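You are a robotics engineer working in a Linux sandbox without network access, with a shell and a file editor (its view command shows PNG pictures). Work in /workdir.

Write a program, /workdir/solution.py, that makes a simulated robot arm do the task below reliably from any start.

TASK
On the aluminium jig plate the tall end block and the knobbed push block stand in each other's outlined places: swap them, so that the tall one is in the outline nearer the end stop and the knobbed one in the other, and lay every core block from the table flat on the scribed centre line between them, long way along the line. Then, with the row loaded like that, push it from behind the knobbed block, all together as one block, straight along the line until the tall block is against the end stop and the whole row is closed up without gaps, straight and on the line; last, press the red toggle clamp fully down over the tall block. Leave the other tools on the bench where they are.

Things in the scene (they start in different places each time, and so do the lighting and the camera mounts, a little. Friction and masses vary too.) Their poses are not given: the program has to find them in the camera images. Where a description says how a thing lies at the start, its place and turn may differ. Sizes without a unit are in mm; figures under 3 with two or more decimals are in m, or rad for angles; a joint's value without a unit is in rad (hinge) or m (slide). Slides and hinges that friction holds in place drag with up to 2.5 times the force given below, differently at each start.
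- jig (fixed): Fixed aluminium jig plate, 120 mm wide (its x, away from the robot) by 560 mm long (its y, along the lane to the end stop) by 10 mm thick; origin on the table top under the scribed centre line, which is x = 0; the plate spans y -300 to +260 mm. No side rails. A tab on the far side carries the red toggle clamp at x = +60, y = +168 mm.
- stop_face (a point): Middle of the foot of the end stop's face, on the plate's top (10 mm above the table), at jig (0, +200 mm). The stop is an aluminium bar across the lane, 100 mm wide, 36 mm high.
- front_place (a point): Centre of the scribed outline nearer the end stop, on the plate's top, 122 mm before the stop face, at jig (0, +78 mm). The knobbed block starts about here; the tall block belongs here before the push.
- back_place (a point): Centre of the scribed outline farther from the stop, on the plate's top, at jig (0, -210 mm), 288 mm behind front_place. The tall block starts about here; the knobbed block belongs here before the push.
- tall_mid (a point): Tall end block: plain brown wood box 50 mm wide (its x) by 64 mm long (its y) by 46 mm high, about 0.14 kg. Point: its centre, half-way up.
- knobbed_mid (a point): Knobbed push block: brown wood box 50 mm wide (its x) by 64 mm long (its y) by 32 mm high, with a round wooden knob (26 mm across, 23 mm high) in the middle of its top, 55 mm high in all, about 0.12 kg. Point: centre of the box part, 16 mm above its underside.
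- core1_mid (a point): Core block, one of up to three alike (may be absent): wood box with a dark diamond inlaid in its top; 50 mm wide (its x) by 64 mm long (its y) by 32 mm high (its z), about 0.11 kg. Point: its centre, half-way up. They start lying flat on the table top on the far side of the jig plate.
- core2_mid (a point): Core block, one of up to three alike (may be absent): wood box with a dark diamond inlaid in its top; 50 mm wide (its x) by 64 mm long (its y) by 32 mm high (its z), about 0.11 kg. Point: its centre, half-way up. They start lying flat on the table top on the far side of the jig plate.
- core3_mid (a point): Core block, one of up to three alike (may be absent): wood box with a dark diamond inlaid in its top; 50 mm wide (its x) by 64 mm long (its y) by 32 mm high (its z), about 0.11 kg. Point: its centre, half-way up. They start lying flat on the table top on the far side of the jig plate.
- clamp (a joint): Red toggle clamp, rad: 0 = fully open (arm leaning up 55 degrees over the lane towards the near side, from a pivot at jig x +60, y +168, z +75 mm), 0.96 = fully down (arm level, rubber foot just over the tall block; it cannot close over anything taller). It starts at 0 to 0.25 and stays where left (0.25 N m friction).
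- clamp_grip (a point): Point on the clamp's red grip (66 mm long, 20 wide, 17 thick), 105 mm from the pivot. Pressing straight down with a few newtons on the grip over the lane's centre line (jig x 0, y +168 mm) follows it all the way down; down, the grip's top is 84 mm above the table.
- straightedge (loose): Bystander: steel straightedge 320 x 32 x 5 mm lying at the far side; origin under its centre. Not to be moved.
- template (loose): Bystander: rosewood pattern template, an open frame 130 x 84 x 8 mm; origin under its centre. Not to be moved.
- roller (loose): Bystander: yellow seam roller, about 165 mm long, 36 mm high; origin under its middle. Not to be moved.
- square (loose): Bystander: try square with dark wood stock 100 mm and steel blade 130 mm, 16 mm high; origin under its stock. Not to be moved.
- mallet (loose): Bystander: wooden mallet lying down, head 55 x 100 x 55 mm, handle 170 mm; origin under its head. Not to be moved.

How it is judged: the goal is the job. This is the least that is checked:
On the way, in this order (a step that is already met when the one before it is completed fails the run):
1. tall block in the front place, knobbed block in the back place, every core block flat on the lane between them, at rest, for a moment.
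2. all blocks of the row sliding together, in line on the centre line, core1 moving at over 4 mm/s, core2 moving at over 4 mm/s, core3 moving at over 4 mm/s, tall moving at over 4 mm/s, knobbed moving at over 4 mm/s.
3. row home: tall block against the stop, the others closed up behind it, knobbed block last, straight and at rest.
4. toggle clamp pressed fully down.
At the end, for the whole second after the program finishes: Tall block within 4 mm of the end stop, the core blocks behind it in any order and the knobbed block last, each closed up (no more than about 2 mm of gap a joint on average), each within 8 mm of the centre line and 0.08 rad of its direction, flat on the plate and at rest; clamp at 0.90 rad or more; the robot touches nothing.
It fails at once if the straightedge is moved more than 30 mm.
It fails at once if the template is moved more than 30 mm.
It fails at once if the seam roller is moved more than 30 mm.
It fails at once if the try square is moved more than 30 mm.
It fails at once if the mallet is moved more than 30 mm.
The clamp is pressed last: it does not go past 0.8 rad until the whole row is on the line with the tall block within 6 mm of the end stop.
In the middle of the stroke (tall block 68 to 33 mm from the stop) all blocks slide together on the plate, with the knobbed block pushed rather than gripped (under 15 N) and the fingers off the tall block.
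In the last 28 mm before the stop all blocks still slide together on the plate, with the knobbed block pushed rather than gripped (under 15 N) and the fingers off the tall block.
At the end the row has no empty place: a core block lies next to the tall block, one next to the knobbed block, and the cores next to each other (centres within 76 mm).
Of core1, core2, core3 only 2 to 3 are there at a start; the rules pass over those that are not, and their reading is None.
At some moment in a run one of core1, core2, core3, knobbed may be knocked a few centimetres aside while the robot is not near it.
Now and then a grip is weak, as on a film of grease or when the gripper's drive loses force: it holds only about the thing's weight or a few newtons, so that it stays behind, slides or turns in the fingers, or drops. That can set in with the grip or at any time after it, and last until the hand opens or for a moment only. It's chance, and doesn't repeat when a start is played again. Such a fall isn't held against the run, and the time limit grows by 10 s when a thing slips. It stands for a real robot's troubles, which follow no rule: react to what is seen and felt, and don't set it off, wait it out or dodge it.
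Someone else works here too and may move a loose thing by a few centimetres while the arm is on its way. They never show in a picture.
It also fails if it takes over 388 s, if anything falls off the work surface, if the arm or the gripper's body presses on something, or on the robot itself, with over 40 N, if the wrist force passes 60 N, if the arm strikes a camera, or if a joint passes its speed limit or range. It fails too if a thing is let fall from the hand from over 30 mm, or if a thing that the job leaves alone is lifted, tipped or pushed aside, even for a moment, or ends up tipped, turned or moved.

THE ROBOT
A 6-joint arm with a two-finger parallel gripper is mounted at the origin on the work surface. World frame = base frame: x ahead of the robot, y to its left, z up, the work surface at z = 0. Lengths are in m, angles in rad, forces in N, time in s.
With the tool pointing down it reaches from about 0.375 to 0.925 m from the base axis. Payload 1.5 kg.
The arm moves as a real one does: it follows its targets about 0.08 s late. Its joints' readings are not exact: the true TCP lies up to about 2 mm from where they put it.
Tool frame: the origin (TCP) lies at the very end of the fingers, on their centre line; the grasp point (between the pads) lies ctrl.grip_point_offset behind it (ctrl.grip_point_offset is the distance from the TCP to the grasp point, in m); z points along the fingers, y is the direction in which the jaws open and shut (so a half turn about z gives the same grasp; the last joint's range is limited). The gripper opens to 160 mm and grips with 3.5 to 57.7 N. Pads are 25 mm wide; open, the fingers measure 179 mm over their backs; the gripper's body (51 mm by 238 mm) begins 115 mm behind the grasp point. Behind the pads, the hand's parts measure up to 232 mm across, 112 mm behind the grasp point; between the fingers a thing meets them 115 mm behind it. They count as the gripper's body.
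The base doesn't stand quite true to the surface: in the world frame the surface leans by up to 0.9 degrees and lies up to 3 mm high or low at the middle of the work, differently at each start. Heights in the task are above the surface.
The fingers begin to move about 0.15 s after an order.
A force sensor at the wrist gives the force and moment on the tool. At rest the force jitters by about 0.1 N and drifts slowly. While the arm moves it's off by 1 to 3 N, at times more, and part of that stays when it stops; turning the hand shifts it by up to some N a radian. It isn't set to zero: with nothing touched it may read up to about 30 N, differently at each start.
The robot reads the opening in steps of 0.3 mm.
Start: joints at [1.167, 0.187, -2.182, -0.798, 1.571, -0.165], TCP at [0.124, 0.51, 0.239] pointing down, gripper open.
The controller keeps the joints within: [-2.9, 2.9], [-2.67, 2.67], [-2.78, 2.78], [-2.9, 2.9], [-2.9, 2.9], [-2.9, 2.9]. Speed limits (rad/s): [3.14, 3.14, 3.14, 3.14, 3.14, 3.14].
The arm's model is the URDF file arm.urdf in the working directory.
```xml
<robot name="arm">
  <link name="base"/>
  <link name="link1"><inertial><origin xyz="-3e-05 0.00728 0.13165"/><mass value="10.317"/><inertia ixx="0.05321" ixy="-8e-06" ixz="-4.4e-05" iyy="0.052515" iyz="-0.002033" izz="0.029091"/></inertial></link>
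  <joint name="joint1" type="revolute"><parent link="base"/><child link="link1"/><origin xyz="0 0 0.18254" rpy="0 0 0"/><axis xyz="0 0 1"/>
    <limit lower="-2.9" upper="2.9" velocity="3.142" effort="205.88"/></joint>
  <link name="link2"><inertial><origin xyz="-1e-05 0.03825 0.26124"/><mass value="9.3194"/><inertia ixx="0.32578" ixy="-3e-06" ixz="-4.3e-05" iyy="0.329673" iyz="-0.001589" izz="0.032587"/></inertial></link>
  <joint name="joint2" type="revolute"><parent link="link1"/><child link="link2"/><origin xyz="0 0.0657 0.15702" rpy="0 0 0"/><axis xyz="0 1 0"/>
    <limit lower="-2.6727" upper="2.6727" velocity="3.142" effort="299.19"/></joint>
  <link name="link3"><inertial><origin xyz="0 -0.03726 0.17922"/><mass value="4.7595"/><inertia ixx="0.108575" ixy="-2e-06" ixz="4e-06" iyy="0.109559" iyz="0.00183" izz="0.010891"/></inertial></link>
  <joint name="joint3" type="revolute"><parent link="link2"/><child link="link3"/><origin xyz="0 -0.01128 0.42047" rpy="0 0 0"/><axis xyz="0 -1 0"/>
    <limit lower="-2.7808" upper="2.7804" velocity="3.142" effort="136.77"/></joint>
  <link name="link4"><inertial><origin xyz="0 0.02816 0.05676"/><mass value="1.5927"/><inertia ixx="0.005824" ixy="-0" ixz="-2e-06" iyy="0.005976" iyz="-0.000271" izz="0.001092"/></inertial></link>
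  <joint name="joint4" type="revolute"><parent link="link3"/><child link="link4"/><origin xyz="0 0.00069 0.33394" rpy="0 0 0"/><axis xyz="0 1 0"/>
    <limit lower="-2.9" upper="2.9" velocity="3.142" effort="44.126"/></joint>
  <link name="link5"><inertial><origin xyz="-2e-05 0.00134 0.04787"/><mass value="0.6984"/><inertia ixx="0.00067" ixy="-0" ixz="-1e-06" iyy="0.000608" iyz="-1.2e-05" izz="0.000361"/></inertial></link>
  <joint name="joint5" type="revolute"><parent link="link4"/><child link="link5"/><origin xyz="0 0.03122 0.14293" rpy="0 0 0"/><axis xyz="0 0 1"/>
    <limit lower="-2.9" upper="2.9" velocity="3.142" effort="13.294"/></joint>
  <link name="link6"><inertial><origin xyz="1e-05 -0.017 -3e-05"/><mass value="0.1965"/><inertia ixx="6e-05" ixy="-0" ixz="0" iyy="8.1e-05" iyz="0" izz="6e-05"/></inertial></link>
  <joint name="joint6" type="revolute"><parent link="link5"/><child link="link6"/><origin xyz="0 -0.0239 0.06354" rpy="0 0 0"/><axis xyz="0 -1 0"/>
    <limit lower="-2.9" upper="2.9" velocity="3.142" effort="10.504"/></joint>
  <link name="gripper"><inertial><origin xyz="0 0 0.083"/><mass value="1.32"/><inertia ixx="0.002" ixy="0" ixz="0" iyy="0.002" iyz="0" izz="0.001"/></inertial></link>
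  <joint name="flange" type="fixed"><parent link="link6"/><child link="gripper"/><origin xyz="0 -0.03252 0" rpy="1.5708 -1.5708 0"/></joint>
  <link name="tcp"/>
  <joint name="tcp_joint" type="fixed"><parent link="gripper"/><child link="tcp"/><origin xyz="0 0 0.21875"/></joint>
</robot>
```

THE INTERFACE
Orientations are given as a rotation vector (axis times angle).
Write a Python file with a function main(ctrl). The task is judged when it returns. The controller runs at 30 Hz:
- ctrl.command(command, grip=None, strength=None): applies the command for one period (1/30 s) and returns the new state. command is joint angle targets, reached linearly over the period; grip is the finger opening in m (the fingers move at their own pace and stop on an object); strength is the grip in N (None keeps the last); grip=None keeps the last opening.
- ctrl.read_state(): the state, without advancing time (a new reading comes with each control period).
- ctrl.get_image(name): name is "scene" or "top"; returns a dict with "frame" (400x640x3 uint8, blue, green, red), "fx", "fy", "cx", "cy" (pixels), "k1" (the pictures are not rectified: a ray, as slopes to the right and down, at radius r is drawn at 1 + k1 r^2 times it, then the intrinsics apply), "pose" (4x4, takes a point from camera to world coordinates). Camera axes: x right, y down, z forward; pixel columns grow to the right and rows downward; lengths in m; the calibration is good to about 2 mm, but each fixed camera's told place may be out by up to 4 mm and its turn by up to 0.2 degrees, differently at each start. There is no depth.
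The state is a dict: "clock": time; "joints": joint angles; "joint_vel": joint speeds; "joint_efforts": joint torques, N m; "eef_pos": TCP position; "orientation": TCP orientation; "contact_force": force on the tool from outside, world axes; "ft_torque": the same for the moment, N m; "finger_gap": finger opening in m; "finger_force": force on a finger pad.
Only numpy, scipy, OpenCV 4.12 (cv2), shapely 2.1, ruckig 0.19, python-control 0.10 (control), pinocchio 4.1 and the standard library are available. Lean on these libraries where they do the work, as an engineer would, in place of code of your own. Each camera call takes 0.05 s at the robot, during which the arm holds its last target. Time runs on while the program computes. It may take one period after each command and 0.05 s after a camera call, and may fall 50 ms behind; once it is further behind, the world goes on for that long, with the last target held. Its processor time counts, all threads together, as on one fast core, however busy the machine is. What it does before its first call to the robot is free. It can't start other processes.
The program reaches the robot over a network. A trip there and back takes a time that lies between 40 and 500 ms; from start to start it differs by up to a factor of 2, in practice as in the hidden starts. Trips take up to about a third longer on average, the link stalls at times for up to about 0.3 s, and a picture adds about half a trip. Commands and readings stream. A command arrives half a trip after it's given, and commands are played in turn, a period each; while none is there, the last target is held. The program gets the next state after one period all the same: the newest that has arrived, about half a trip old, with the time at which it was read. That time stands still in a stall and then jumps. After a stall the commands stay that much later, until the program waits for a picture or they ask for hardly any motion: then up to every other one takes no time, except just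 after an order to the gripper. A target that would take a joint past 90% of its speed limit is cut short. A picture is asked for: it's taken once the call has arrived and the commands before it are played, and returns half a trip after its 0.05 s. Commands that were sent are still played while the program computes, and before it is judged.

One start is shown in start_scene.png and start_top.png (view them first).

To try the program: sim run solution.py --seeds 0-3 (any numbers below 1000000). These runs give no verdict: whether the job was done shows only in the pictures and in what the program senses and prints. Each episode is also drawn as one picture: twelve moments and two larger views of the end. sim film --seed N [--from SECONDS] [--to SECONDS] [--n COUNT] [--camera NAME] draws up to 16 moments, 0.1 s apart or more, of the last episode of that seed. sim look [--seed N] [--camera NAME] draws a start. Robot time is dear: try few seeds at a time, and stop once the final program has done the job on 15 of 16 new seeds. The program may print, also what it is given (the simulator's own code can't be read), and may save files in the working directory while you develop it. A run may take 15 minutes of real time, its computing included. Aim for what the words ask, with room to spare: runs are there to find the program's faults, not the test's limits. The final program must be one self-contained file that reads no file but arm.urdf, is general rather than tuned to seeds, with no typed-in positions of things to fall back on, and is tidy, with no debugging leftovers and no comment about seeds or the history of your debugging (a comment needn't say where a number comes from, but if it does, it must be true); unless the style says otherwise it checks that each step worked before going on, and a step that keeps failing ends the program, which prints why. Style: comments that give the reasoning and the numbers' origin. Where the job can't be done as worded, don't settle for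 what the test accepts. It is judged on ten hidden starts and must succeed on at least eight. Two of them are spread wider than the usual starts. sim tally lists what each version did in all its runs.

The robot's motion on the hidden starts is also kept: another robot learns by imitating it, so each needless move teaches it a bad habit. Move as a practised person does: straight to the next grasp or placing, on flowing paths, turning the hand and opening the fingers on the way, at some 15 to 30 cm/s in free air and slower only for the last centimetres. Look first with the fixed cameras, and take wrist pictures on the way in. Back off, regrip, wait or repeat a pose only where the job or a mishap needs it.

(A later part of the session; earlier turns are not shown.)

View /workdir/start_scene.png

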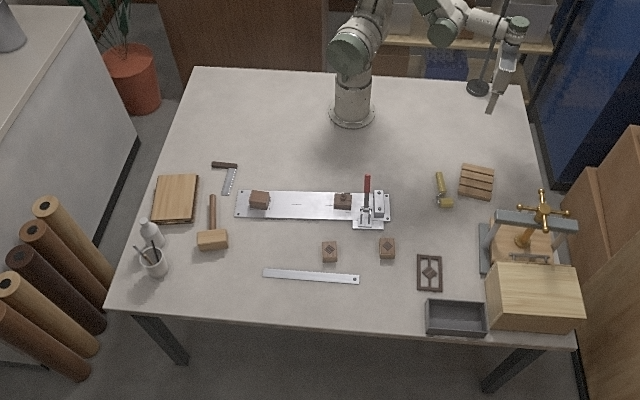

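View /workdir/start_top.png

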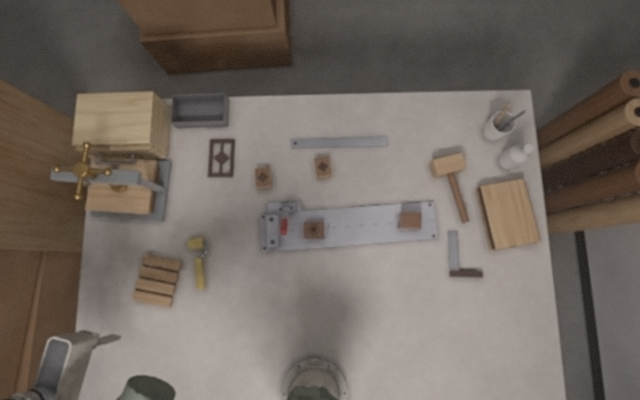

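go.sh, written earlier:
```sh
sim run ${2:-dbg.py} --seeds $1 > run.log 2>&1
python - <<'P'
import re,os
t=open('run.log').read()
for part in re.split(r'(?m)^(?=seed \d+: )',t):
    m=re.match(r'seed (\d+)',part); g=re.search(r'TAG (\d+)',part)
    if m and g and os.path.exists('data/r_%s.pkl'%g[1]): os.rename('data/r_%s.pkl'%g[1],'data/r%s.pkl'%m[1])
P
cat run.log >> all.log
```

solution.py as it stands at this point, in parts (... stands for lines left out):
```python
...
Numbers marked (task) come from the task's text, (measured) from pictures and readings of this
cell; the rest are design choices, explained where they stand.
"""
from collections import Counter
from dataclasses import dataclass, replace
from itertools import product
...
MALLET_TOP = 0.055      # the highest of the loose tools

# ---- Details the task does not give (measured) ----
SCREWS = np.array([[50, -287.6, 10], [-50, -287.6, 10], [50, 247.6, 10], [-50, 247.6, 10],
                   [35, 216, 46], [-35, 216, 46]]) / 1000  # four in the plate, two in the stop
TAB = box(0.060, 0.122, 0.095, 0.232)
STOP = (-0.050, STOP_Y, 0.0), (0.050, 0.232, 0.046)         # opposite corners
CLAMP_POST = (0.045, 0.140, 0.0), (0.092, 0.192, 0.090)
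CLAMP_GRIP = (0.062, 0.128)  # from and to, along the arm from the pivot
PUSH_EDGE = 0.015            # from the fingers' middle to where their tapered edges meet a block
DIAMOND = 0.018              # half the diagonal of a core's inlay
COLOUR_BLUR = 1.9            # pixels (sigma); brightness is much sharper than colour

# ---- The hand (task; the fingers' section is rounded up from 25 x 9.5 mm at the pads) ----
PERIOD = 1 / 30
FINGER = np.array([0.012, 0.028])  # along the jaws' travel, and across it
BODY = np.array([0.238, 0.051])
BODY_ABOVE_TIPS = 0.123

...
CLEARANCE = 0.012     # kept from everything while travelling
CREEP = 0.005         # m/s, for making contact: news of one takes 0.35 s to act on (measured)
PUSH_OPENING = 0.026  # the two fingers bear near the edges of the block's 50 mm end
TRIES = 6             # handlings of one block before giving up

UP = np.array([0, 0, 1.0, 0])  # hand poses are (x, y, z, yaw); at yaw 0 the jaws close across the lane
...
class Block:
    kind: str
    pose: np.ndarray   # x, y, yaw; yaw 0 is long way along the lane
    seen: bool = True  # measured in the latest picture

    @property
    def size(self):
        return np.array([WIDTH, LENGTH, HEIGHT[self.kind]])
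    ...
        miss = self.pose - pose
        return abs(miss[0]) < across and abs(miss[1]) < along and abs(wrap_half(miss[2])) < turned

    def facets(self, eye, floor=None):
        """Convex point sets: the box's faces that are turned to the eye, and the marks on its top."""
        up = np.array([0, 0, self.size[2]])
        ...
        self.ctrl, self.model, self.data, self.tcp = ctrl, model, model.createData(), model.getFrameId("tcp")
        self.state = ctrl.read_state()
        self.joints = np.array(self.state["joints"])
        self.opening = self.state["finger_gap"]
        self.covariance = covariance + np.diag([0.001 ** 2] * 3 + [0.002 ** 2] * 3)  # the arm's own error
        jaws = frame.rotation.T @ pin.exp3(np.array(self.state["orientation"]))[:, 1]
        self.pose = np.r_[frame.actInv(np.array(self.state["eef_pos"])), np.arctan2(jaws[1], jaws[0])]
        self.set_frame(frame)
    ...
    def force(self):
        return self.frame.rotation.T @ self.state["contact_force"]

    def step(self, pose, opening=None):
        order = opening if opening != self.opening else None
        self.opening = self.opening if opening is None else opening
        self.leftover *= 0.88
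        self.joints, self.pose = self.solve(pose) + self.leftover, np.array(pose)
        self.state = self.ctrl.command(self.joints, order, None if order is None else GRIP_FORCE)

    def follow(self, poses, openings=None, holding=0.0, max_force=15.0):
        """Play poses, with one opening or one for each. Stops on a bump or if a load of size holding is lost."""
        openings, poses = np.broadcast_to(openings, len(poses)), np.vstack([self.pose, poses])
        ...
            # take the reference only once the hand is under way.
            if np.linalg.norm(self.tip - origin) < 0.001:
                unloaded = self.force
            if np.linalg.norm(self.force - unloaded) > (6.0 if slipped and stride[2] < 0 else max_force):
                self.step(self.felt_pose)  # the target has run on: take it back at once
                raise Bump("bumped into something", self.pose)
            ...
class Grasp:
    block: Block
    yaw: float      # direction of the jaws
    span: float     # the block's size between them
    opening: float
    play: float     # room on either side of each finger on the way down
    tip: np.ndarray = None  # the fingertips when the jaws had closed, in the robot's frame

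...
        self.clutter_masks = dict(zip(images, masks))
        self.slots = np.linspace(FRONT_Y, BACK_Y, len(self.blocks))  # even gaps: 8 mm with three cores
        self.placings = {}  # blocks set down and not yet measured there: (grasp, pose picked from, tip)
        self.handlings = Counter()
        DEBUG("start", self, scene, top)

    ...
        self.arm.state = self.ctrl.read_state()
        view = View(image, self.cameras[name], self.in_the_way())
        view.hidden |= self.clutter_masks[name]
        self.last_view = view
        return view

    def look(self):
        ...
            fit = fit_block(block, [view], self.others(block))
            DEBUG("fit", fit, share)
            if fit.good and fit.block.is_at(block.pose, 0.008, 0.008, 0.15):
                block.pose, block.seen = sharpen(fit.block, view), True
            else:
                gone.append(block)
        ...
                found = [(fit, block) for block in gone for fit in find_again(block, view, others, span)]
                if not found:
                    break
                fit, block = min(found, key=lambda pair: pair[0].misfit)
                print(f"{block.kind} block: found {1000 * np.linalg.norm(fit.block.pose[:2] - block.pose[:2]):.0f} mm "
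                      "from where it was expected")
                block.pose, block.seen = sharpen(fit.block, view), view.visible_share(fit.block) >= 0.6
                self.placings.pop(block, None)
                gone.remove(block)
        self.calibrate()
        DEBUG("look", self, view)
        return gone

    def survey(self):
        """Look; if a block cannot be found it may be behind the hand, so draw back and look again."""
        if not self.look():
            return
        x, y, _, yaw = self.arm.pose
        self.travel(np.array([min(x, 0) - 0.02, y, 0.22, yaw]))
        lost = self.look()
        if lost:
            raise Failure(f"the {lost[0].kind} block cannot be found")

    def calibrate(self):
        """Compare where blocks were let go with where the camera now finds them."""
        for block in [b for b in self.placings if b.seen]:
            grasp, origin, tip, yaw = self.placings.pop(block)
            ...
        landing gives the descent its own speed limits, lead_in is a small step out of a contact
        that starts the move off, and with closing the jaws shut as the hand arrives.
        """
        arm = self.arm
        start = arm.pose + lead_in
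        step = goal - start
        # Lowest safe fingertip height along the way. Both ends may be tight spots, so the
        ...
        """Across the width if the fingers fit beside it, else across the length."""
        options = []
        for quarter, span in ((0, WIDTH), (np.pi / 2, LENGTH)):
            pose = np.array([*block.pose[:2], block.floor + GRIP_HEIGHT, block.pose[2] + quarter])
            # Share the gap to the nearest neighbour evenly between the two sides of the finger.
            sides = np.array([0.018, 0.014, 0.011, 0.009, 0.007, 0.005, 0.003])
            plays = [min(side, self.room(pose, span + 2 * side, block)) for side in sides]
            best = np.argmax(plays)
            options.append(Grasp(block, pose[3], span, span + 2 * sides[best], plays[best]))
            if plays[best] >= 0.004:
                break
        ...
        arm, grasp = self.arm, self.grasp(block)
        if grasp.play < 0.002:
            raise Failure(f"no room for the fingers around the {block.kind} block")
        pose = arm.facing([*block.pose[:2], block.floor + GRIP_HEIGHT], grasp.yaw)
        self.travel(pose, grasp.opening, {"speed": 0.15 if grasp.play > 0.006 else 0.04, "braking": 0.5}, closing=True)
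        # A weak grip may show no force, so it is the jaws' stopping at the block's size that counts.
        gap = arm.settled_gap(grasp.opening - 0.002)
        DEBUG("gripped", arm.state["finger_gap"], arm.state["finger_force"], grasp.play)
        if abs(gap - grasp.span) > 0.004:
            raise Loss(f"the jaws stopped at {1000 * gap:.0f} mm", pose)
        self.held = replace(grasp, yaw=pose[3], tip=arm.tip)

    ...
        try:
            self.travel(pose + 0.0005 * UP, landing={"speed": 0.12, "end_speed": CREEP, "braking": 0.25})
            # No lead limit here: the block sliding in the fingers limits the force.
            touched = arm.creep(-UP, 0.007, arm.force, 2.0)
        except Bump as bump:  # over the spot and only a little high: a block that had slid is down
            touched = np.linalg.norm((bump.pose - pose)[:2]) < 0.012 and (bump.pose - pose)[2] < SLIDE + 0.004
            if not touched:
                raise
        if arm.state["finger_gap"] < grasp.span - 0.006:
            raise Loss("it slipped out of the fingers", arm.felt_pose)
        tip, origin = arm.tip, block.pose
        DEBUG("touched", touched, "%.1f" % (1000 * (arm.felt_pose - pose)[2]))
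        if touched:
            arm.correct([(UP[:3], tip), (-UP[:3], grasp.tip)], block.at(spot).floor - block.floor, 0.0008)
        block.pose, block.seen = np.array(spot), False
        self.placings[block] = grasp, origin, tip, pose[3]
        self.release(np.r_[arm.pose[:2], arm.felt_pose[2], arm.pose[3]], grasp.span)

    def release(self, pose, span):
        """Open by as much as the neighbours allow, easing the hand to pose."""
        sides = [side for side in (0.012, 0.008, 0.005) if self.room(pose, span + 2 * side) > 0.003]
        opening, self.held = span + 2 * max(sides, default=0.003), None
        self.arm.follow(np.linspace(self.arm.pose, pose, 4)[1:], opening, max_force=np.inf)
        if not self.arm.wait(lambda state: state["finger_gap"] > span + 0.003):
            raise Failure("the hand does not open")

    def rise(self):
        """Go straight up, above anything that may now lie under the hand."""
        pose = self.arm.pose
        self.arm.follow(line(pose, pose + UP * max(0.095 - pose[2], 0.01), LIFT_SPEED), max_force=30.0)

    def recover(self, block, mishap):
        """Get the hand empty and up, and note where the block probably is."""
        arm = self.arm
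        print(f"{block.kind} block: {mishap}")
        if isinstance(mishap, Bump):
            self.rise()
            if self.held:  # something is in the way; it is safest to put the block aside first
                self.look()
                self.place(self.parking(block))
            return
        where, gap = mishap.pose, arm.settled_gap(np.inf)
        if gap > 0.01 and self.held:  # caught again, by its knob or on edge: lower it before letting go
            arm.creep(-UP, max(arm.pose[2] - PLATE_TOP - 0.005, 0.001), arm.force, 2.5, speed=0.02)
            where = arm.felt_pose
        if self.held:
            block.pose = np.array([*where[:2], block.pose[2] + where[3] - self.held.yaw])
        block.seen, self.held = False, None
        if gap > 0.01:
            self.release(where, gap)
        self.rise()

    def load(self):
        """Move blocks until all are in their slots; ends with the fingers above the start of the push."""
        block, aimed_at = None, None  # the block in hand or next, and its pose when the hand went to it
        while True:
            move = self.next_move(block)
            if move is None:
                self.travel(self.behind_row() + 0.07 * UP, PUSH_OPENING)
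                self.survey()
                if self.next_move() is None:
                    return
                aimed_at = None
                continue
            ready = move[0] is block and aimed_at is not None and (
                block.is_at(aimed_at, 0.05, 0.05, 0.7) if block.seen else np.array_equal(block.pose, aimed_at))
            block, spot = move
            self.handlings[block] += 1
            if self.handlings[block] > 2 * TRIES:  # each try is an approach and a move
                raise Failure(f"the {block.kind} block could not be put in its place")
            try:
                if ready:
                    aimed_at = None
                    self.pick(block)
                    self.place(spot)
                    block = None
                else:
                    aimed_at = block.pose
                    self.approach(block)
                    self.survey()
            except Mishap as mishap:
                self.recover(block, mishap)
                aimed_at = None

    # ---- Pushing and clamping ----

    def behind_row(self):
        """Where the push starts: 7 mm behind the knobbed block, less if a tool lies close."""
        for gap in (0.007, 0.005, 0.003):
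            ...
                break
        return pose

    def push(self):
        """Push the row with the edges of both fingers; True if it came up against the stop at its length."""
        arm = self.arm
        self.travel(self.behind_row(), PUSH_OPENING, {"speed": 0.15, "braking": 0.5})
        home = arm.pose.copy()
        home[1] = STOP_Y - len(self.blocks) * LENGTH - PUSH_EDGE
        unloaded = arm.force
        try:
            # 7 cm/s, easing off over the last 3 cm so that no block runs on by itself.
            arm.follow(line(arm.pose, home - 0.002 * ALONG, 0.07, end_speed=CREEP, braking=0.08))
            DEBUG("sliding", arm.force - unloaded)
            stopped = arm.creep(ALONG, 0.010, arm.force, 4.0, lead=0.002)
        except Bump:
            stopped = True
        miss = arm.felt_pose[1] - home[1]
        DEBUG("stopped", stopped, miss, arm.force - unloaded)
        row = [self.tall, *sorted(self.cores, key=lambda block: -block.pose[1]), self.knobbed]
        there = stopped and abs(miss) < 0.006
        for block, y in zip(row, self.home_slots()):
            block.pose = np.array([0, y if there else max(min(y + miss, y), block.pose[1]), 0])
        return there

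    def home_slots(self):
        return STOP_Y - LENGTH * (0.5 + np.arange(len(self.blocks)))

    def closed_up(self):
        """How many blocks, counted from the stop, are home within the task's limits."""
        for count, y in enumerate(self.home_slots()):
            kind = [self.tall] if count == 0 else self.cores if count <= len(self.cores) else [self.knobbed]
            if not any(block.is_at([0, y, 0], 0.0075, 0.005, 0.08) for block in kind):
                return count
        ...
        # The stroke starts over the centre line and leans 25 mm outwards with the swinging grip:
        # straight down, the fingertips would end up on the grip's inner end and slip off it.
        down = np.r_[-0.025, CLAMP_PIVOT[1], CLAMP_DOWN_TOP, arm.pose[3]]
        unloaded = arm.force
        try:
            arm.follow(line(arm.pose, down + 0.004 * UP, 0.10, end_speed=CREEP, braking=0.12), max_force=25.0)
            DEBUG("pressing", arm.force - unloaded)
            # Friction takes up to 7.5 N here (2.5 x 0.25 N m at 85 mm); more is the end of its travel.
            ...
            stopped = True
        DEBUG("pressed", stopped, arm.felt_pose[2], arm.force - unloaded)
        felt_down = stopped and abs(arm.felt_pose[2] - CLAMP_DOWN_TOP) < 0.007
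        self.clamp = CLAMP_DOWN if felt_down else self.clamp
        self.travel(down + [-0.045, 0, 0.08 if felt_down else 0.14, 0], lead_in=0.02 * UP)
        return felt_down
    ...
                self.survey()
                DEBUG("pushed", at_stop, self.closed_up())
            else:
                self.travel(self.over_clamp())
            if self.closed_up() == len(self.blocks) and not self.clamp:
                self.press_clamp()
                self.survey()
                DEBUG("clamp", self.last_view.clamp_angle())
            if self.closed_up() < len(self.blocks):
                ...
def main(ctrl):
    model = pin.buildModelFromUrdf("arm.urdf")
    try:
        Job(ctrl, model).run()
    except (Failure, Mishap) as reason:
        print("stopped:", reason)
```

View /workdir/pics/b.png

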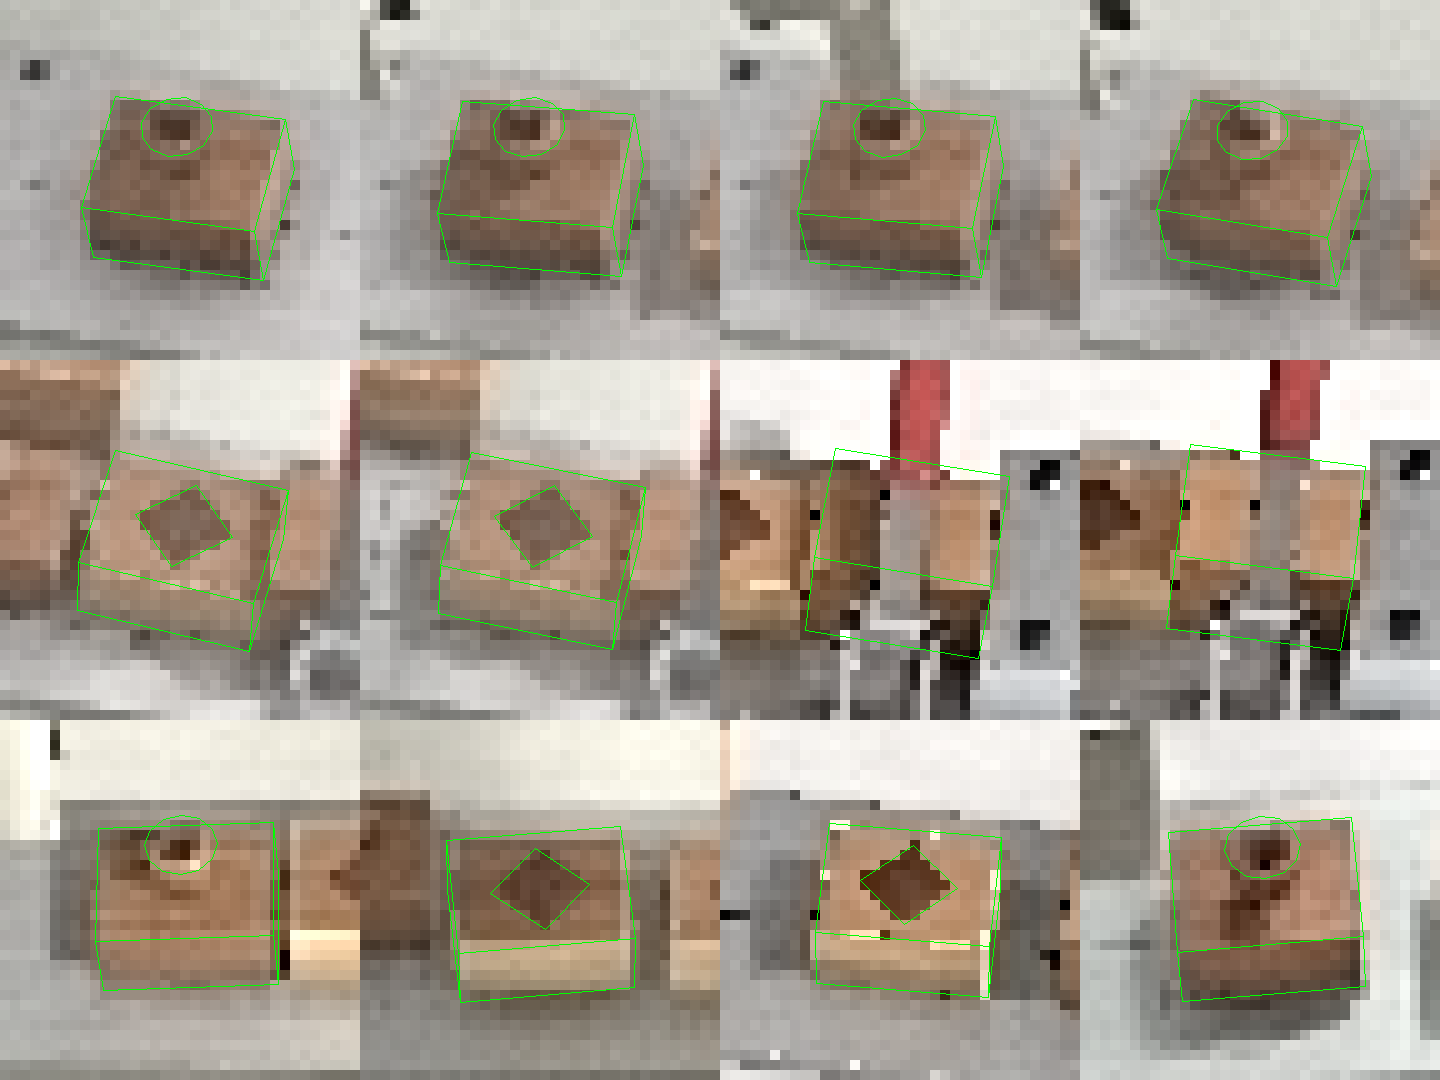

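```bash
cd /workdir; cat > dev/ev.py <<'E'
import sys,pickle,numpy as np,cv2,glob,time; sys.path.insert(0,'.')
import solution as S, pinocchio as pin
from scipy.ndimage import gaussian_filter1d
np.set_printoptions(precision=1,suppress=True,linewidth=200)
segs=[]
for f in sorted(glob.glob('data/r[0-9]*.pkl')):
    L=pickle.load(open(f,'rb')); cur=[]
    for k,l in enumerate(L['looks']):
        v=S.View(l['image'],pin.SE3(l['pose']),[]); v.hidden=np.unpackbits(l['hidden']).reshape(400,640)>0
        B=[S.Block(b[0],b[1],b[2]) for b in l['blocks']]
        for b in B:
            if not b.seen or (f,k)>=('data/r0.pkl',11) and f=='data/r0.pkl' or 60<abs(b.pose[0]*1000)<90 and abs(b.pose[2])<.5: continue
            o=[x for x in B if x is not b]; fit=S.fit_block(b,[v],o)
            s=next((s for s in cur if s[-1][0].kind==b.kind and b.is_at(s[-1][0].pose,.005,.005,.13)),None)
            if s is None: s=[]; cur.append(s); segs.append(s)
            s.append((fit.block,v,o,(f[6:-4],k)))
def sharpen(block,view,edges=2,gain=4,prior=(2,1.5,1.5),soft=.015,sig=2,w2=1.):
    steps = np.array([0.001, 0.001, 0.02])
    across, along = np.arange(-3.5, 3.51, 0.25), np.linspace(0.12, 0.88, 8)
    eye=view.pose.translation
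    faces, marks = block.facets(eye)
    E=[(r[i],r[(i+1)%4],1) for r in faces[:1]+marks if len(r)==4 for i in range(4)]
    if edges>=1: E+=[(s[0],s[1],w2) for s in faces[1:]]
    if edges>=2: E+=[(s[i],s[j],w2*.5) for s in faces[1:] for i,j in((0,3),(1,2))]
    W=np.repeat([e[2] for e in E],2); E=np.array([e[:2] for e in E])
    P=E[:,:1]+along[:,None]*(E[:,1:]-E[:,:1]); points=view.pixels(P)
    t = points[:, -1] - points[:, 0]; normals = (t[:, ::-1] * [1, -1] / np.linalg.norm(t, axis=1, keepdims=True))[:, None]
    c=np.r_[block.pose[:2],0]
    rates=np.array([((view.pixels((P-c)@S.turn(s[2]).T+c+[*s[:2],0])-points)*normals).sum(2).reshape(-1,4).mean(1) for s in np.diag(steps)]).T
    rays = (points[:, :, None] + across[:, None] * normals[:, :, None]).astype(np.float32).reshape(-1, len(across), 2)
    profiles = cv2.remap(view.grey, rays, None, cv2.INTER_CUBIC).reshape(-1, 4, len(across)).mean(1)
    hidden = cv2.remap(view.hidden.astype(np.uint8), rays, None, cv2.INTER_NEAREST).reshape(len(rates), -1).any(1)
    st = abs(gaussian_filter1d(profiles, sig, order=1, mode="nearest"))
    st = st/(st.max(1, keepdims=True) + soft) if soft>0 else st/(st-soft)
    st*=W[:,None]
    trials = np.mgrid[-5:5.1:0.5, -5:5.1:0.5, -6:6.1:0.5].reshape(3, -1).T
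    votes = sum(np.interp(trials @ r, across, s) for r,s in zip(rates[~hidden], st[~hidden]))
    w = np.exp(gain * (votes - np.max(votes)) - 0.5 * ((trials / prior) ** 2).sum(1))
    return block.pose + steps * (w @ trials) / w.sum()
def ev(name,fn):
    dev=[];yaw=[];xs=[];worst=[]
    for s in segs:
        P=np.array([fn(b,v) for b,v,o,_ in s]); P[:,2]=P[0,2]+S.wrap_half(P[:,2]-P[0,2])
        if len(s)>2: dev+=list(P-np.median(P,0))
        if abs(P[0,0])<.005 and abs(P[0,2])<.12 and int(s[0][3][1])>2: yaw+=list(P[:,2]); xs+=list(P[:,0]); worst+=[(round(p[2]*1000),x[0].kind[0],x[3]) for p,x in zip(P,s)]
    dev=np.array(dev)*1000; yaw=np.array(yaw)*1000
    print(name,'sd',dev.std(0),'max',abs(dev).max(0),'placed yaw %.1f+-%.1f x %.1f+-%.1f'%(yaw.mean(),yaw.std(),np.mean(xs)*1000,np.std(xs)*1000),sorted(worst,key=lambda w:-abs(w[0]))[:4])
ev('colour',lambda b,v:b.pose); ev('now',S.sharpen)
for kw in eval(sys.argv[1]): ev(str(kw),lambda b,v:sharpen(b,v,**kw))
E
OMP_NUM_THREADS=1 python dev/ev.py "[dict(edges=e,prior=p,soft=s,gain=g) for e in (0,1,2) for p in ((2,1.5,1.5),(2.5,2,3)) for s,g in ((.015,4),(.04,6),(-.02,6))]"
```

```text
colour sd [ 0.5  0.3 12.7] max [ 3.4  1.5 65.6] placed yaw 8.6+-25.6 x 1.1+-1.5 [(92, 'k', ('0', 8)), (86, 'k', ('0', 9)), (-81, 'c', ('2', 9)), (47, 't', ('2', 4))]
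now sd [ 0.4  0.4 12.5] max [ 3.1  2.3 62.9] placed yaw 8.6+-25.2 x 0.6+-1.1 [(96, 'k', ('0', 8)), (87, 'k', ('0', 9)), (-82, 'c', ('2', 9)), (52, 'c', ('2', 7))]
{'edges': 0, 'prior': (2, 1.5, 1.5), 'soft': 0.015, 'gain': 4} sd [ 0.4  0.4 12.4] max [ 3.2  1.9 67.7] placed yaw 8.8+-24.9 x 0.6+-1.1 [(93, 'k', ('0', 8)), (88, 'k', ('0', 9)), (-75, 'c', ('2', 9)), (54, 'c', ('2', 7))]
{'edges': 0, 'prior': (2, 1.5, 1.5), 'soft': 0.04, 'gain': 6} sd [ 0.4  0.4 12.4] max [ 3.2  1.9 69. ] placed yaw 9.1+-24.9 x 0.6+-1.2 [(92, 'k', ('0', 8)), (88, 'k', ('0', 9)), (-75, 'c', ('2', 9)), (57, 'c', ('2', 7))]
{'edges': 0, 'prior': (2, 1.5, 1.5), 'soft': -0.02, 'gain': 6} sd [ 0.5  0.4 12.6] max [ 3.1  2.2 58.6] placed yaw 8.9+-24.9 x 0.6+-1.1 [(97, 'k', ('0', 8)), (92, 'k', ('0', 9)), (-73, 'c', ('2', 9)), (49, 'c', ('2', 7))]
{'edges': 0, 'prior': (2.5, 2, 3), 'soft': 0.015, 'gain': 4} sd [ 0.4  0.4 13.8] max [ 3.2  2.2 70.2] placed yaw 8.1+-27.9 x 0.6+-1.1 [(90, 'k', ('0', 9)), (83, 'k', ('0', 8)), (79, 'c', ('2', 7)), (-74, 'c', ('2', 10))]
{'edges': 0, 'prior': (2.5, 2, 3), 'soft': 0.04, 'gain': 6} sd [ 0.4  0.4 14. ] max [ 3.3  2.  71.8] placed yaw 8.7+-28.3 x 0.5+-1.2 [(91, 'k', ('0', 9)), (84, 'c', ('2', 7)), (80, 'k', ('0', 8)), (-74, 'c', ('2', 10))]
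{'edges': 0, 'prior': (2.5, 2, 3), 'soft': -0.02, 'gain': 6} sd [ 0.4  0.5 13.8] max [ 3.1  2.2 55.3] placed yaw 7.9+-26.8 x 0.6+-1.1 [(93, 'k', ('0', 9)), (88, 'k', ('0', 8)), (67, 'k', ('3', 6)), (-62, 'c', ('2', 9))]
{'edges': 1, 'prior': (2, 1.5, 1.5), 'soft': 0.015, 'gain': 4} sd [ 0.4  0.4 11.9] max [ 3.8  1.8 73.3] placed yaw 10.2+-24.0 x 0.6+-1.4 [(84, 'k', ('0', 9)), (83, 'k', ('0', 8)), (-63, 'c', ('2', 9)), (53, 'c', ('2', 7))]
{'edges': 1, 'prior': (2, 1.5, 1.5), 'soft': 0.04, 'gain': 6} sd [ 0.4  0.4 11.9] max [ 3.9  2.  74.3] placed yaw 10.6+-24.1 x 0.5+-1.4 [(84, 'k', ('0', 9)), (82, 'k', ('0', 8)), (-63, 'c', ('2', 9)), (56, 'c', ('2', 7))]
{'edges': 1, 'prior': (2, 1.5, 1.5), 'soft': -0.02, 'gain': 6} sd [ 0.5  0.4 12.3] max [ 4.   1.6 69.7] placed yaw 10.1+-24.2 x 0.7+-1.4 [(88, 'k', ('0', 8)), (82, 'k', ('0', 9)), (-64, 'c', ('2', 9)), (50, 'c', ('2', 7))]
{'edges': 1, 'prior': (2.5, 2, 3), 'soft': 0.015, 'gain': 4} sd [ 0.4  0.4 13.4] max [ 3.9  2.1 80.7] placed yaw 11.6+-27.4 x 0.6+-1.4 [(82, 'k', ('0', 9)), (82, 'c', ('2', 7)), (70, 'k', ('0', 8)), (67, 'k', ('3', 6))]
{'edges': 1, 'prior': (2.5, 2, 3), 'soft': 0.04, 'gain': 6} sd [ 0.4  0.5 13.4] max [ 3.9  3.4 81.7] placed yaw 12.1+-28.0 x 0.5+-1.4 [(86, 'c', ('2', 7)), (82, 'k', ('0', 9)), (-70, 't', ('2', 10)), (69, 'k', ('3', 6))]
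{'edges': 1, 'prior': (2.5, 2, 3), 'soft': -0.02, 'gain': 6} sd [ 0.5  0.4 14.8] max [ 4.   2.  84.8] placed yaw 11.5+-27.0 x 0.7+-1.4 [(82, 'k', ('0', 8)), (76, 'k', ('0', 9)), (72, 'c', ('2', 7)), (64, 'k', ('3', 6))]
{'edges': 2, 'prior': (2, 1.5, 1.5), 'soft': 0.015, 'gain': 4} sd [ 0.5  0.4 13.7] max [ 4.   2.8 80.8] placed yaw 7.7+-25.4 x 0.6+-1.4 [(-71, 'c', ('2', 9)), (61, 'c', ('2', 7)), (57, 'k', ('0', 9)), (55, 'k', ('0', 8))]
{'edges': 2, 'prior': (2, 1.5, 1.5), 'soft': 0.04, 'gain': 6} sd [ 0.5  0.5 13.6] max [ 4.   4.4 80.3] placed yaw 7.9+-25.6 x 0.6+-1.4 [(-70, 'c', ('2', 9)), (63, 'c', ('2', 7)), (56, 'c', ('2', 8)), (55, 'c', ('2', 9))]
{'edges': 2, 'prior': (2, 1.5, 1.5), 'soft': -0.02, 'gain': 6} sd [ 0.5  0.3 14.5] max [ 4.3  1.3 83.2] placed yaw 8.5+-25.7 x 0.8+-1.4 [(-70, 'c', ('2', 9)), (64, 'k', ('0', 8)), (60, 'k', ('0', 9)), (60, 'k', ('2', 8))]
{'edges': 2, 'prior': (2.5, 2, 3), 'soft': 0.015, 'gain': 4} sd [ 0.5  0.5 15.3] max [ 4.2  4.8 90. ] placed yaw 7.5+-30.3 x 0.6+-1.4 [(73, 'c', ('2', 7)), (69, 'c', ('2', 9)), (-66, 't', ('2', 10)), (65, 'c', ('2', 8))]
{'edges': 2, 'prior': (2.5, 2, 3), 'soft': 0.04, 'gain': 6} sd [ 0.5  0.6 15.3] max [ 4.2  5.1 89. ] placed yaw 7.6+-31.2 x 0.5+-1.4 [(73, 'c', ('2', 7)), (72, 'c', ('2', 9)), (-70, 't', ('2', 10)), (67, 'c', ('2', 8))]
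{'edges': 2, 'prior': (2.5, 2, 3), 'soft': -0.02, 'gain': 6} sd [ 0.6  0.3 17.8] max [ 4.5  1.3 95.8] placed yaw 8.6+-30.5 x 0.7+-1.4 [(83, 'k', ('2', 5)), (80, 'c', ('2', 9)), (69, 'c', ('2', 7)), (62, 'c', ('2', 8))]
```

```bash
cd /workdir; cat > dev/ed.py <<'E'
s=open('solution.py').read()
def between(a,b,new):
    global s
    i=s.index(a); j=s.index(b,i); s=s[:i]+new+s[j:]
def rep(a,b):
    global s
    assert s.count(a)==1,(a,s.count(a)); s=s.replace(a,b)
def save(): open('solution.py','w').write(s)
E
python - <<'E'
exec(open('dev/ed.py').read())
between("SCREWS = np","CLAMP_GRIP =",'''SCREWS = np.array([[50, -285, 10], [-50, -285, 10], [50, 250, 10], [-50, 250, 10],
                   [35, 218, 46], [-35, 218, 46]]) / 1000  # four in the plate, two in the stop
TAB = box(0.060, 0.124, 0.095, 0.235)
STOP = (-0.050, STOP_Y, 0.0), (0.050, 0.236, 0.046)  # opposite corners
CLAMP_POST = (0.045, 0.143, 0.0), (0.092, 0.193, 0.090)
''')
between("PUSH_EDGE = ","DIAMOND =","")
s=s.replace("PUSH_EDGE","PAD_WIDTH / 2")
rep("PERIOD = 1 / 30\n","PERIOD = 1 / 30\nPAD_WIDTH = 0.025\n")
rep("from collections import Counter","from collections import Counter, deque")
rep('''    seen: bool = True  # measured in the latest picture
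''','''    seen: bool = True  # measured in the latest picture
    trust: tuple = (1, 1, 1)  # how many pictures the x, y and yaw are worth
''')
rep('''    def facets(self, eye''','''    def expect(self, pose, trust=(0, 0, 0)):
        """Note where the hand has left it."""
        self.pose, self.seen, self.trust = np.array(pose, float), False, trust

    def observe(self, pose):
        """Average a measurement in, unless the block has plainly moved.

        A block is only some 16 pixels long: one picture can be 3 mm or 0.09 rad out (measured).
        """
        trust = np.array(self.trust) * self.is_at(pose, 0.004, 0.004, 0.12)
        change = np.r_[pose[:2] - self.pose[:2], wrap_half(pose[2] - self.pose[2])]
        self.pose, self.seen, self.trust = self.pose + change / (trust + 1), True, tuple(np.minimum(trust + 1, 4))

    def facets(self, eye''')
rep("block.pose, block.seen = sharpen(fit.block, view), True","block.observe(sharpen(fit.block, view))")
between("                fit, block = min(found","                self.placings.pop(block, None)",'''                # Blocks look much alike, so the nearer of two explanations is the likelier.
                shifts = [np.linalg.norm(fit.block.pose[:2] - block.pose[:2]) for fit, block in found]
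                shift, (fit, block) = min(zip(shifts, found), key=lambda entry: entry[1][0].misfit + 2 * entry[0])
                print(f"{block.kind} block: found {1000 * shift:.0f} mm from where it was expected")
                block.observe(sharpen(fit.block, view))
                block.seen = view.visible_share(fit.block) >= 0.6
''')
rep("        return gone\n","        return gone, view\n")
between("    def survey(self):","    def calibrate",'''    def survey(self):
        """Look; a block that cannot be found may be behind the hand, so draw back and look again."""
        lost, view = self.look()
        if lost:
            x, y, _, yaw = self.arm.pose
            self.travel(np.array([min(x, 0) - 0.02, y, 0.22, yaw]))
            lost, view = self.look()
        if lost:
            raise Failure(f"the {lost[0].kind} block cannot be found")
        return view

''')
rep("        self.last_view = view\n","")
# arm
rep('''        self.opening = self.state["finger_gap"]
''','''        self.opening = self.state["finger_gap"]
        self.forces = deque(maxlen=15)
''')
rep('''None if order is None else GRIP_FORCE)
''','''None if order is None else GRIP_FORCE)
        self.forces.append(self.force)
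''')
rep('''    def step(self, pose, opening=None):''','''    @property
    def steady_force(self):
        """Median of the last half second: single readings are up to 3 N off in motion (task)."""
        return np.median(self.forces, 0)

    def step(self, pose, opening=None):''')
rep("(6.0 if slipped and stride[2] < 0 else max_force)","max_force")
# grasp
rep("    span: float     # the block's size between them\n","    span: float     # the block's size between them\n    height: float   # of the fingertips\n")
rep('''            pose = np.array([*block.pose[:2], block.floor + GRIP_HEIGHT, block.pose[2] + quarter])
''','''            pose = np.array([*block.pose[:2], block.floor + GRIP_HEIGHT, block.pose[2] + quarter])
            if rectangles(pose, np.array([span + 0.05, PAD_WIDTH]))[0].intersects(PLATE | TAB):
                pose[2] = max(pose[2], PLATE_TOP + 0.007)  # a finger comes down over the plate
''')
rep("Grasp(block, pose[3], span, span + 2","Grasp(block, pose[3], span, pose[2], span + 2")
rep("pose = arm.facing([*block.pose[:2], block.floor + GRIP_HEIGHT], grasp.yaw)","pose = arm.facing([*block.pose[:2], grasp.height], grasp.yaw)")
rep("        if abs(gap - grasp.span) > 0.004:\n","        if not -0.003 < gap - grasp.span < 0.010:  # one that leans on the plate's edge is up to 9 mm wider\n")
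between("            touched = arm.creep(-UP, 0.007","        except Bump as bump","            touched = arm.creep(-UP, 0.007, arm.steady_force, 4.0)\n")
between("        tip, origin = arm.tip, block.pose","    def rise(self)",'''        DEBUG("touched", touched, "%.1f" % (1000 * (arm.felt_pose - pose)[2]))
        tip, origin, squarely = arm.tip, block.pose, abs(arm.state["finger_gap"] - grasp.span) < 0.0008
        if squarely:  # it sat flat between the pads, so its yaw is the hand's and it can serve to calibrate
            self.placings[block] = grasp, origin, tip, pose[3]
            if touched:
                arm.correct([(UP[:3], tip), (-UP[:3], grasp.tip)], block.at(spot).floor - block.floor, 0.0008)
        block.expect(spot, (0, 0, 3 * squarely))
        self.release()

    def release(self):
        """Open by as much as the neighbours allow."""
        arm, gap = self.arm, self.arm.state["finger_gap"]
        sides = [side for side in (0.012, 0.008, 0.005)
                 if self.room(arm.pose, gap + 2 * side, self.held and self.held.block) > 0.003]
        self.held = None
        arm.step(arm.pose, gap + 2 * max(sides, default=0.003))
        if not arm.wait(lambda state: state["finger_gap"] > gap + 0.003):
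            raise Failure("the hand does not open")

''')
between("        where, gap = mishap.pose","        self.rise()\n\n    def load",'''        where, gap = mishap.pose, arm.settled_gap(np.inf)
        if gap > 0.01 and self.held:  # caught again, by its knob or on edge: lower it before letting go
            arm.creep(-UP, max(arm.pose[2] - PLATE_TOP - 0.005, 0.001), arm.steady_force, 4.0, speed=0.015)
            where = arm.felt_pose
        block.expect([*where[:2], block.pose[2] + where[3] - self.held.yaw] if self.held else block.pose)
        if gap > 0.01:
            self.release()
        self.held = None
''')
between("    def load(self):","    # ---- Pushing",'''    def load(self):
        """Move blocks until all are in their slots; ends with the fingers above the start of the push."""
        block, aimed_at, mishap = None, None, None  # aimed_at: the block's pose when the hand went to it
        for _ in range(MAX_STEPS):
            try:
                if mishap:
                    self.recover(block, mishap)
                    mishap = None
                move = self.next_move(block)
                if move is None:
                    block = self.knobbed
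                    self.travel(self.behind_row() + 0.07 * UP, PUSH_OPENING)
                    self.survey()
                    if self.next_move() is None:
                        return
                    block = aimed_at = None
                elif move[0] is block and aimed_at is not None and (
                        block.is_at(aimed_at, 0.05, 0.05, 0.7) if block.seen else block.pose is aimed_at):
                    self.pick(block)
                    self.place(move[1])
                    self.mishaps[block] = 0
                    block = aimed_at = None
                else:
                    block, aimed_at = move[0], move[0].pose
                    self.approach(block)
                    self.survey()
            except Mishap as trouble:
                print(f"{block.kind} block: {trouble}")
                mishap, aimed_at = trouble, None
                self.mishaps[block] += 1
                if self.mishaps[block] >= TRIES:
                    raise Failure(f"{TRIES} mishaps running with the {block.kind} block") from trouble
        raise Failure("the blocks do not stay in their places")

''')
rep('''        arm = self.arm
        print(f"{block.kind} block: {mishap}")
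''','''        arm = self.arm
''')
rep("self.handlings = Counter()","self.mishaps = Counter()")
rep("TRIES = 6             # handlings of one block before giving up","TRIES = 5             # of one step, before giving up\nMAX_STEPS = 50        # approaches and moves in loading the row; 13 do it when nothing goes wrong")
between("    def push(self):","    def home_slots",'''    def push(self):
        """Push the row to the stop with the edges of both fingers, then lift off and look at it."""
        arm = self.arm
        self.travel(self.behind_row(), PUSH_OPENING, {"speed": 0.15, "braking": 0.5})
        home = arm.pose.copy()
        home[1] = STOP_Y - len(self.blocks) * LENGTH - PAD_WIDTH / 2
        unloaded = arm.force
        try:
            # 7 cm/s, easing off over the last 3 cm so that no block runs on by itself.
            arm.follow(line(arm.pose, home - 0.0015 * ALONG, 0.07, end_speed=CREEP, braking=0.08))
            DEBUG("sliding", arm.force - unloaded)
            stopped = arm.creep(ALONG, 0.010, arm.steady_force, 4.0, lead=0.002)
        except Bump:
            stopped = True
        miss = arm.felt_pose[1] - home[1]
        DEBUG("stopped", stopped, miss, arm.force - unloaded)
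        # A row that comes up hard at just its own length is closed, and squared by the stop.
        closed = stopped and abs(miss) < 0.005
        row = [self.tall, *sorted(self.cores, key=lambda block: -block.pose[1]), self.knobbed]
        for block, y in zip(row, self.home_slots()):
            if closed:
                block.expect([block.pose[0], y, 0], (1, 3, 4))
            else:
                block.expect([0, max(y + min(miss, 0), block.pose[1]), 0])
        self.placings.clear()
        self.travel(arm.pose + 0.12 * UP if self.clamp else self.over_clamp(), 0.0, lead_in=-0.005 * ALONG)
        self.survey()

''')
rep("down + 0.004 * UP","down + 0.003 * UP")
rep("        unloaded = arm.force\n        try:\n            arm.follow(line(arm.pose, down","        self.travel(self.over_clamp())\n        unloaded = arm.force\n        try:\n            arm.follow(line(arm.pose, down")
between("        self.clamp = CLAMP_DOWN if felt_down","def DEBUG",'''        self.clamp = CLAMP_DOWN if felt_down else 0.0
        self.travel(down + [-0.045, 0, 0.08 if felt_down else 0.14, 0], lead_in=0.02 * UP)
        angle = self.survey().clamp_angle()
        DEBUG("clamp", angle)
        if not felt_down or angle < 0.86:  # the picture is good to about 0.05 rad
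            print("the clamp is not fully down")
            self.clamp = 0.0

    def run(self):
        for _ in range(TRIES):
            try:
                if self.closed_up() < len(self.blocks):
                    self.load()
                    self.push()
                if self.closed_up() == len(self.blocks) and not self.clamp:
                    self.press_clamp()
            except Mishap as mishap:
                print(f"pushing or clamping: {mishap}")
                self.rise()
                self.survey()
            if self.closed_up() < len(self.blocks):
                self.reopen()
            elif self.clamp:
                return
        raise Failure("the row could not be pushed home and clamped")


''')
rep("        Job(ctrl, model).run()\n","        Job(ctrl, model).run()\n        print(\"done: the row is home and clamped\")\n")
save()
E
cat > dev/sum.sh <<'E'
grep -vE "look [0-9]|gripped 0.0(498|501)|touched True -?[01]\.|TAG|drawn|printed:|sliding|pressing| start 0" run.log | sed 's/np.float64//g; s/peaks (forces.*limit)://' | cut -c1-240
E
bash go.sh 0,4-8; bash dev/sum.sh
```

```text
seed 0: ran (47.65 s, 0.68 s of it while the program computed)
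   {'wrist_N': 45.56, 'joint_speed': 0.67}
    41.9 stopped True -0.0006 [-0.3 -5.3  0.1]
    45.0 pressed True 0.1758 [-25.6  -3.3  43.8]
    pushing or clamping: bumped into something
    stopped: bumped into something
seed 4: ran (15.37 s, 0.89 s of it while the program computed)
   {'wrist_N': 12.17, 'joint_speed': 0.44}
       relocate knobbed [('k[   7.5   76.  -118.6]?', (0.21), (-0.37), (0.73)), ('k[   10.8    75.5 -1370.8]?', (0.33), (-0.28), (0.73))]
       relocate knobbed [('k[   7.5   76.  -118.6]?', (0.21), (-0.37), (0.73)), ('k[   10.8    75.5 -1370.8]?', (0.33), (-0.28), (0.73)), ('k[  189.9    79.3 -1436.1]?', (0.05), (-0.48), (0.64)), ('k[208.6  78.9 296.2]?', (0.45), (1.25), (0
    7.5 gripped 0.0508 11.7622 0.018
       relocate tall [('t[   9.4 -211.5  285.5]?', (0.23), (-0.09), (0.63)), ('t[  10.2 -214.  -497.6]?', (0.28), (-0.05), (0.63)), ('t[  -46.3  -233.8 -1129.8]?', inf, 0.0, 0.0), ('t[ -35.9 -225.3  142.6]?', inf, 0.0, 0.0)]
       relocate knobbed [('k[109.3 -71.3 -25.8]?', (0.32), (-0.14), (0.75)), ('k[  117.1   -71.5 -1351.5]?', (0.53), (-0.11), (0.76))]
       relocate tall [('t[   9.4 -211.5  285.5]?', (0.23), (-0.09), (0.63)), ('t[  10.2 -214.  -497.6]?', (0.28), (-0.05), (0.63)), ('t[116.1 -70.5 -21.8]?', (0.48), (0.14), (0.75)), ('t[ 124.6  -68.5 -942.4]?', (0.64), (0.26), (0.76))]
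       relocate knobbed [('k[   4.2 -215.5   19.2]?', (0.18), (-0.25), (0.63)), ('k[   6.7 -218.3 1324.4]?', (0.26), (-0.15), (0.63)), ('k[109.3 -71.3 -25.8]?', (0.32), (-0.14), (0.75)), ('k[  117.1   -71.5 -1351.5]?', (0.53), (-0.11), (0.7
    knobbed block: found 180 mm from where it was expected
       relocate tall [('t[116.1 -70.5 -21.8]?', (0.48), (0.14), (0.75)), ('t[ 124.6  -68.5 -942.4]?', (0.64), (0.26), (0.76))]
       relocate knobbed []
       relocate knobbed []
    stopped: the knobbed block cannot be found
seed 5: ran (48.86 s, 0.57 s of it while the program computed)
   {'wrist_N': 26.46, 'joint_speed': 0.62}
    11.0 gripped 0.0505 11.8483 0.018
    40.1 stopped True -0.0003 [ 0.1 -5.6  0.3]
    45.8 pressed True 0.082 [-4.2 -2.1 12. ]
    47.0 clamp 1.0
    done: the row is home and clamped
seed 6: ran (26.12 s, 1.05 s of it while the program computed)
   {'wrist_N': 16.06, 'joint_speed': 0.67}; upsets: ['core1 knocked at 20.4 s']
       relocate core [('c[ 202.7  -68.4 -825.4]?', (0.24), (0.77), (0.6)), ('c[180.8 -52.8 698.4]?', (0.42), (0.44), (0.61)), ('c[ 163.9  -27.5 1427.1]?', (0.26), (0.81), (0.61)), ('c[152.4 -36.9 447. ]?', (0.53), (-0.71), (0.61))]
       relocate core [('c[ 202.3  -68.4 -841.5]?', (0.24), (0.75), (0.6)), ('c[179.7 -54.1 700.7]?', (0.44), (0.45), (0.61)), ('c[180.5 -49.7 713.4]?', (0.4), (0.44), (0.61)), ('c[ 182.9  -35.  -978.5]?', (0.56), (-0.77), (0.6))]
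       relocate core [('c[ 202.7  -68.4 -825.4]?', (0.24), (0.77), (0.6)), ('c[180.8 -52.8 698.4]?', (0.42), (0.44), (0.61)), ('c[ 163.9  -27.5 1427.1]?', (0.26), (0.81), (0.61)), ('c[152.4 -36.9 447. ]?', (0.53), (-0.71), (0.61))]
       relocate core [('c[ 202.3  -68.4 -841.5]?', (0.24), (0.75), (0.6)), ('c[179.7 -54.1 700.7]?', (0.44), (0.45), (0.61)), ('c[ 163.9  -27.5 1427.1]?', (0.26), (0.81), (0.61)), ('c[152.4 -36.9 447. ]?', (0.53), (-0.71), (0.61))]
       relocate core [('c[ 202.9  -69.2 -866.6]?', (0.22), (0.82), (0.61)), ('c[180.6 -57.1 716.2]?', (0.45), (0.37), (0.62)), ('c[ 164.4  -29.5 1338. ]?', (0.32), (0.72), (0.62)), ('c[157.  -36.  437.9]?', (0.47), (0.04), (0.62))]
       relocate core [('c[ 202.9  -69.2 -866.6]?', (0.22), (0.82), (0.61)), ('c[180.6 -57.1 716.2]?', (0.45), (0.37), (0.62)), ('c[181.8 -54.2 714.1]?', (0.42), (0.41), (0.62)), ('c[ 189.1  -60.4 -532.7]?', (0.44), (0.22), (0.61))]
       relocate core [('c[ 202.9  -69.2 -866.6]?', (0.22), (0.82), (0.61)), ('c[180.6 -57.1 716.2]?', (0.45), (0.37), (0.62)), ('c[ 164.4  -29.5 1338. ]?', (0.32), (0.72), (0.62)), ('c[157.  -36.  437.9]?', (0.47), (0.04), (0.62))]
       relocate core [('c[ 202.9  -69.2 -866.6]?', (0.22), (0.82), (0.61)), ('c[180.6 -57.1 716.2]?', (0.45), (0.37), (0.62)), ('c[ 164.4  -29.5 1338. ]?', (0.32), (0.72), (0.62)), ('c[157.  -36.  437.9]?', (0.47), (0.04), (0.62))]
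    stopped: the core block cannot be found
seed 7: ran (61.9 s, 0.49 s of it while the program computed)
   {'wrist_N': 26.33, 'joint_speed': 0.67}; upsets: ['core3 knocked at 37.3 s']
    12.4 gripped 0.0505 11.8474 0.018
       relocate core [('c[-44.4 -46.   42.6]?', (0.04), (0.42), (0.58)), ('c[ -32.5  -47.2 1481. ]?', (0.23), (0.5), (0.57)), ('c[-44.1 -46.   40.6]?', (0.05), (0.42), (0.58)), ('c[  -33.    -44.1 -1257.9]?', (0.23), (0.49), (0.57))]
    core block: found 53 mm from where it was expected
    52.3 stopped True 0.0014 [-0.1 -5.2  0.1]
    58.4 pressed True 0.0831 [-4.2 -1.6 10.9]
    59.7 clamp 0.98
    done: the row is home and clamped
seed 8: ran (57.06 s, 0.34 s of it while the program computed)
   {'wrist_N': 42.69, 'joint_speed': 0.61}; upsets: ['core2 was moved 16 mm at 6.0 s', 'knobbed knocked at 21.2 s']
       relocate core [('c[ 258.6   67.9 1379.4]?', (0.04), (0.6), (0.64)), ('c[ 249.8   71.2 -267.1]?', (0.28), (-0.03), (0.64))]
    core block: found 15 mm from where it was expected
       relocate knobbed [('k[  -5.6 -138.9    9.7]?', (0.07), (-0.89), (0.64)), ('k[  -3.2 -140.4 1383. ]?', (0.24), (-3.09), (0.64))]
    knobbed block: found 71 mm from where it was expected
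    38.7 touched True 5.0
    45.9 stopped True 0.0005 [-2.3 -6.1 -2.1]
    48.7 pressed True 0.1762 [-24.7 -10.7  39.9]
    pushing or clamping: bumped into something
    53.9 pressed True 0.0827 [-6.5 -3.3 12.5]
    55.1 clamp 1.0
    done: the row is home and clamped
6 run
```

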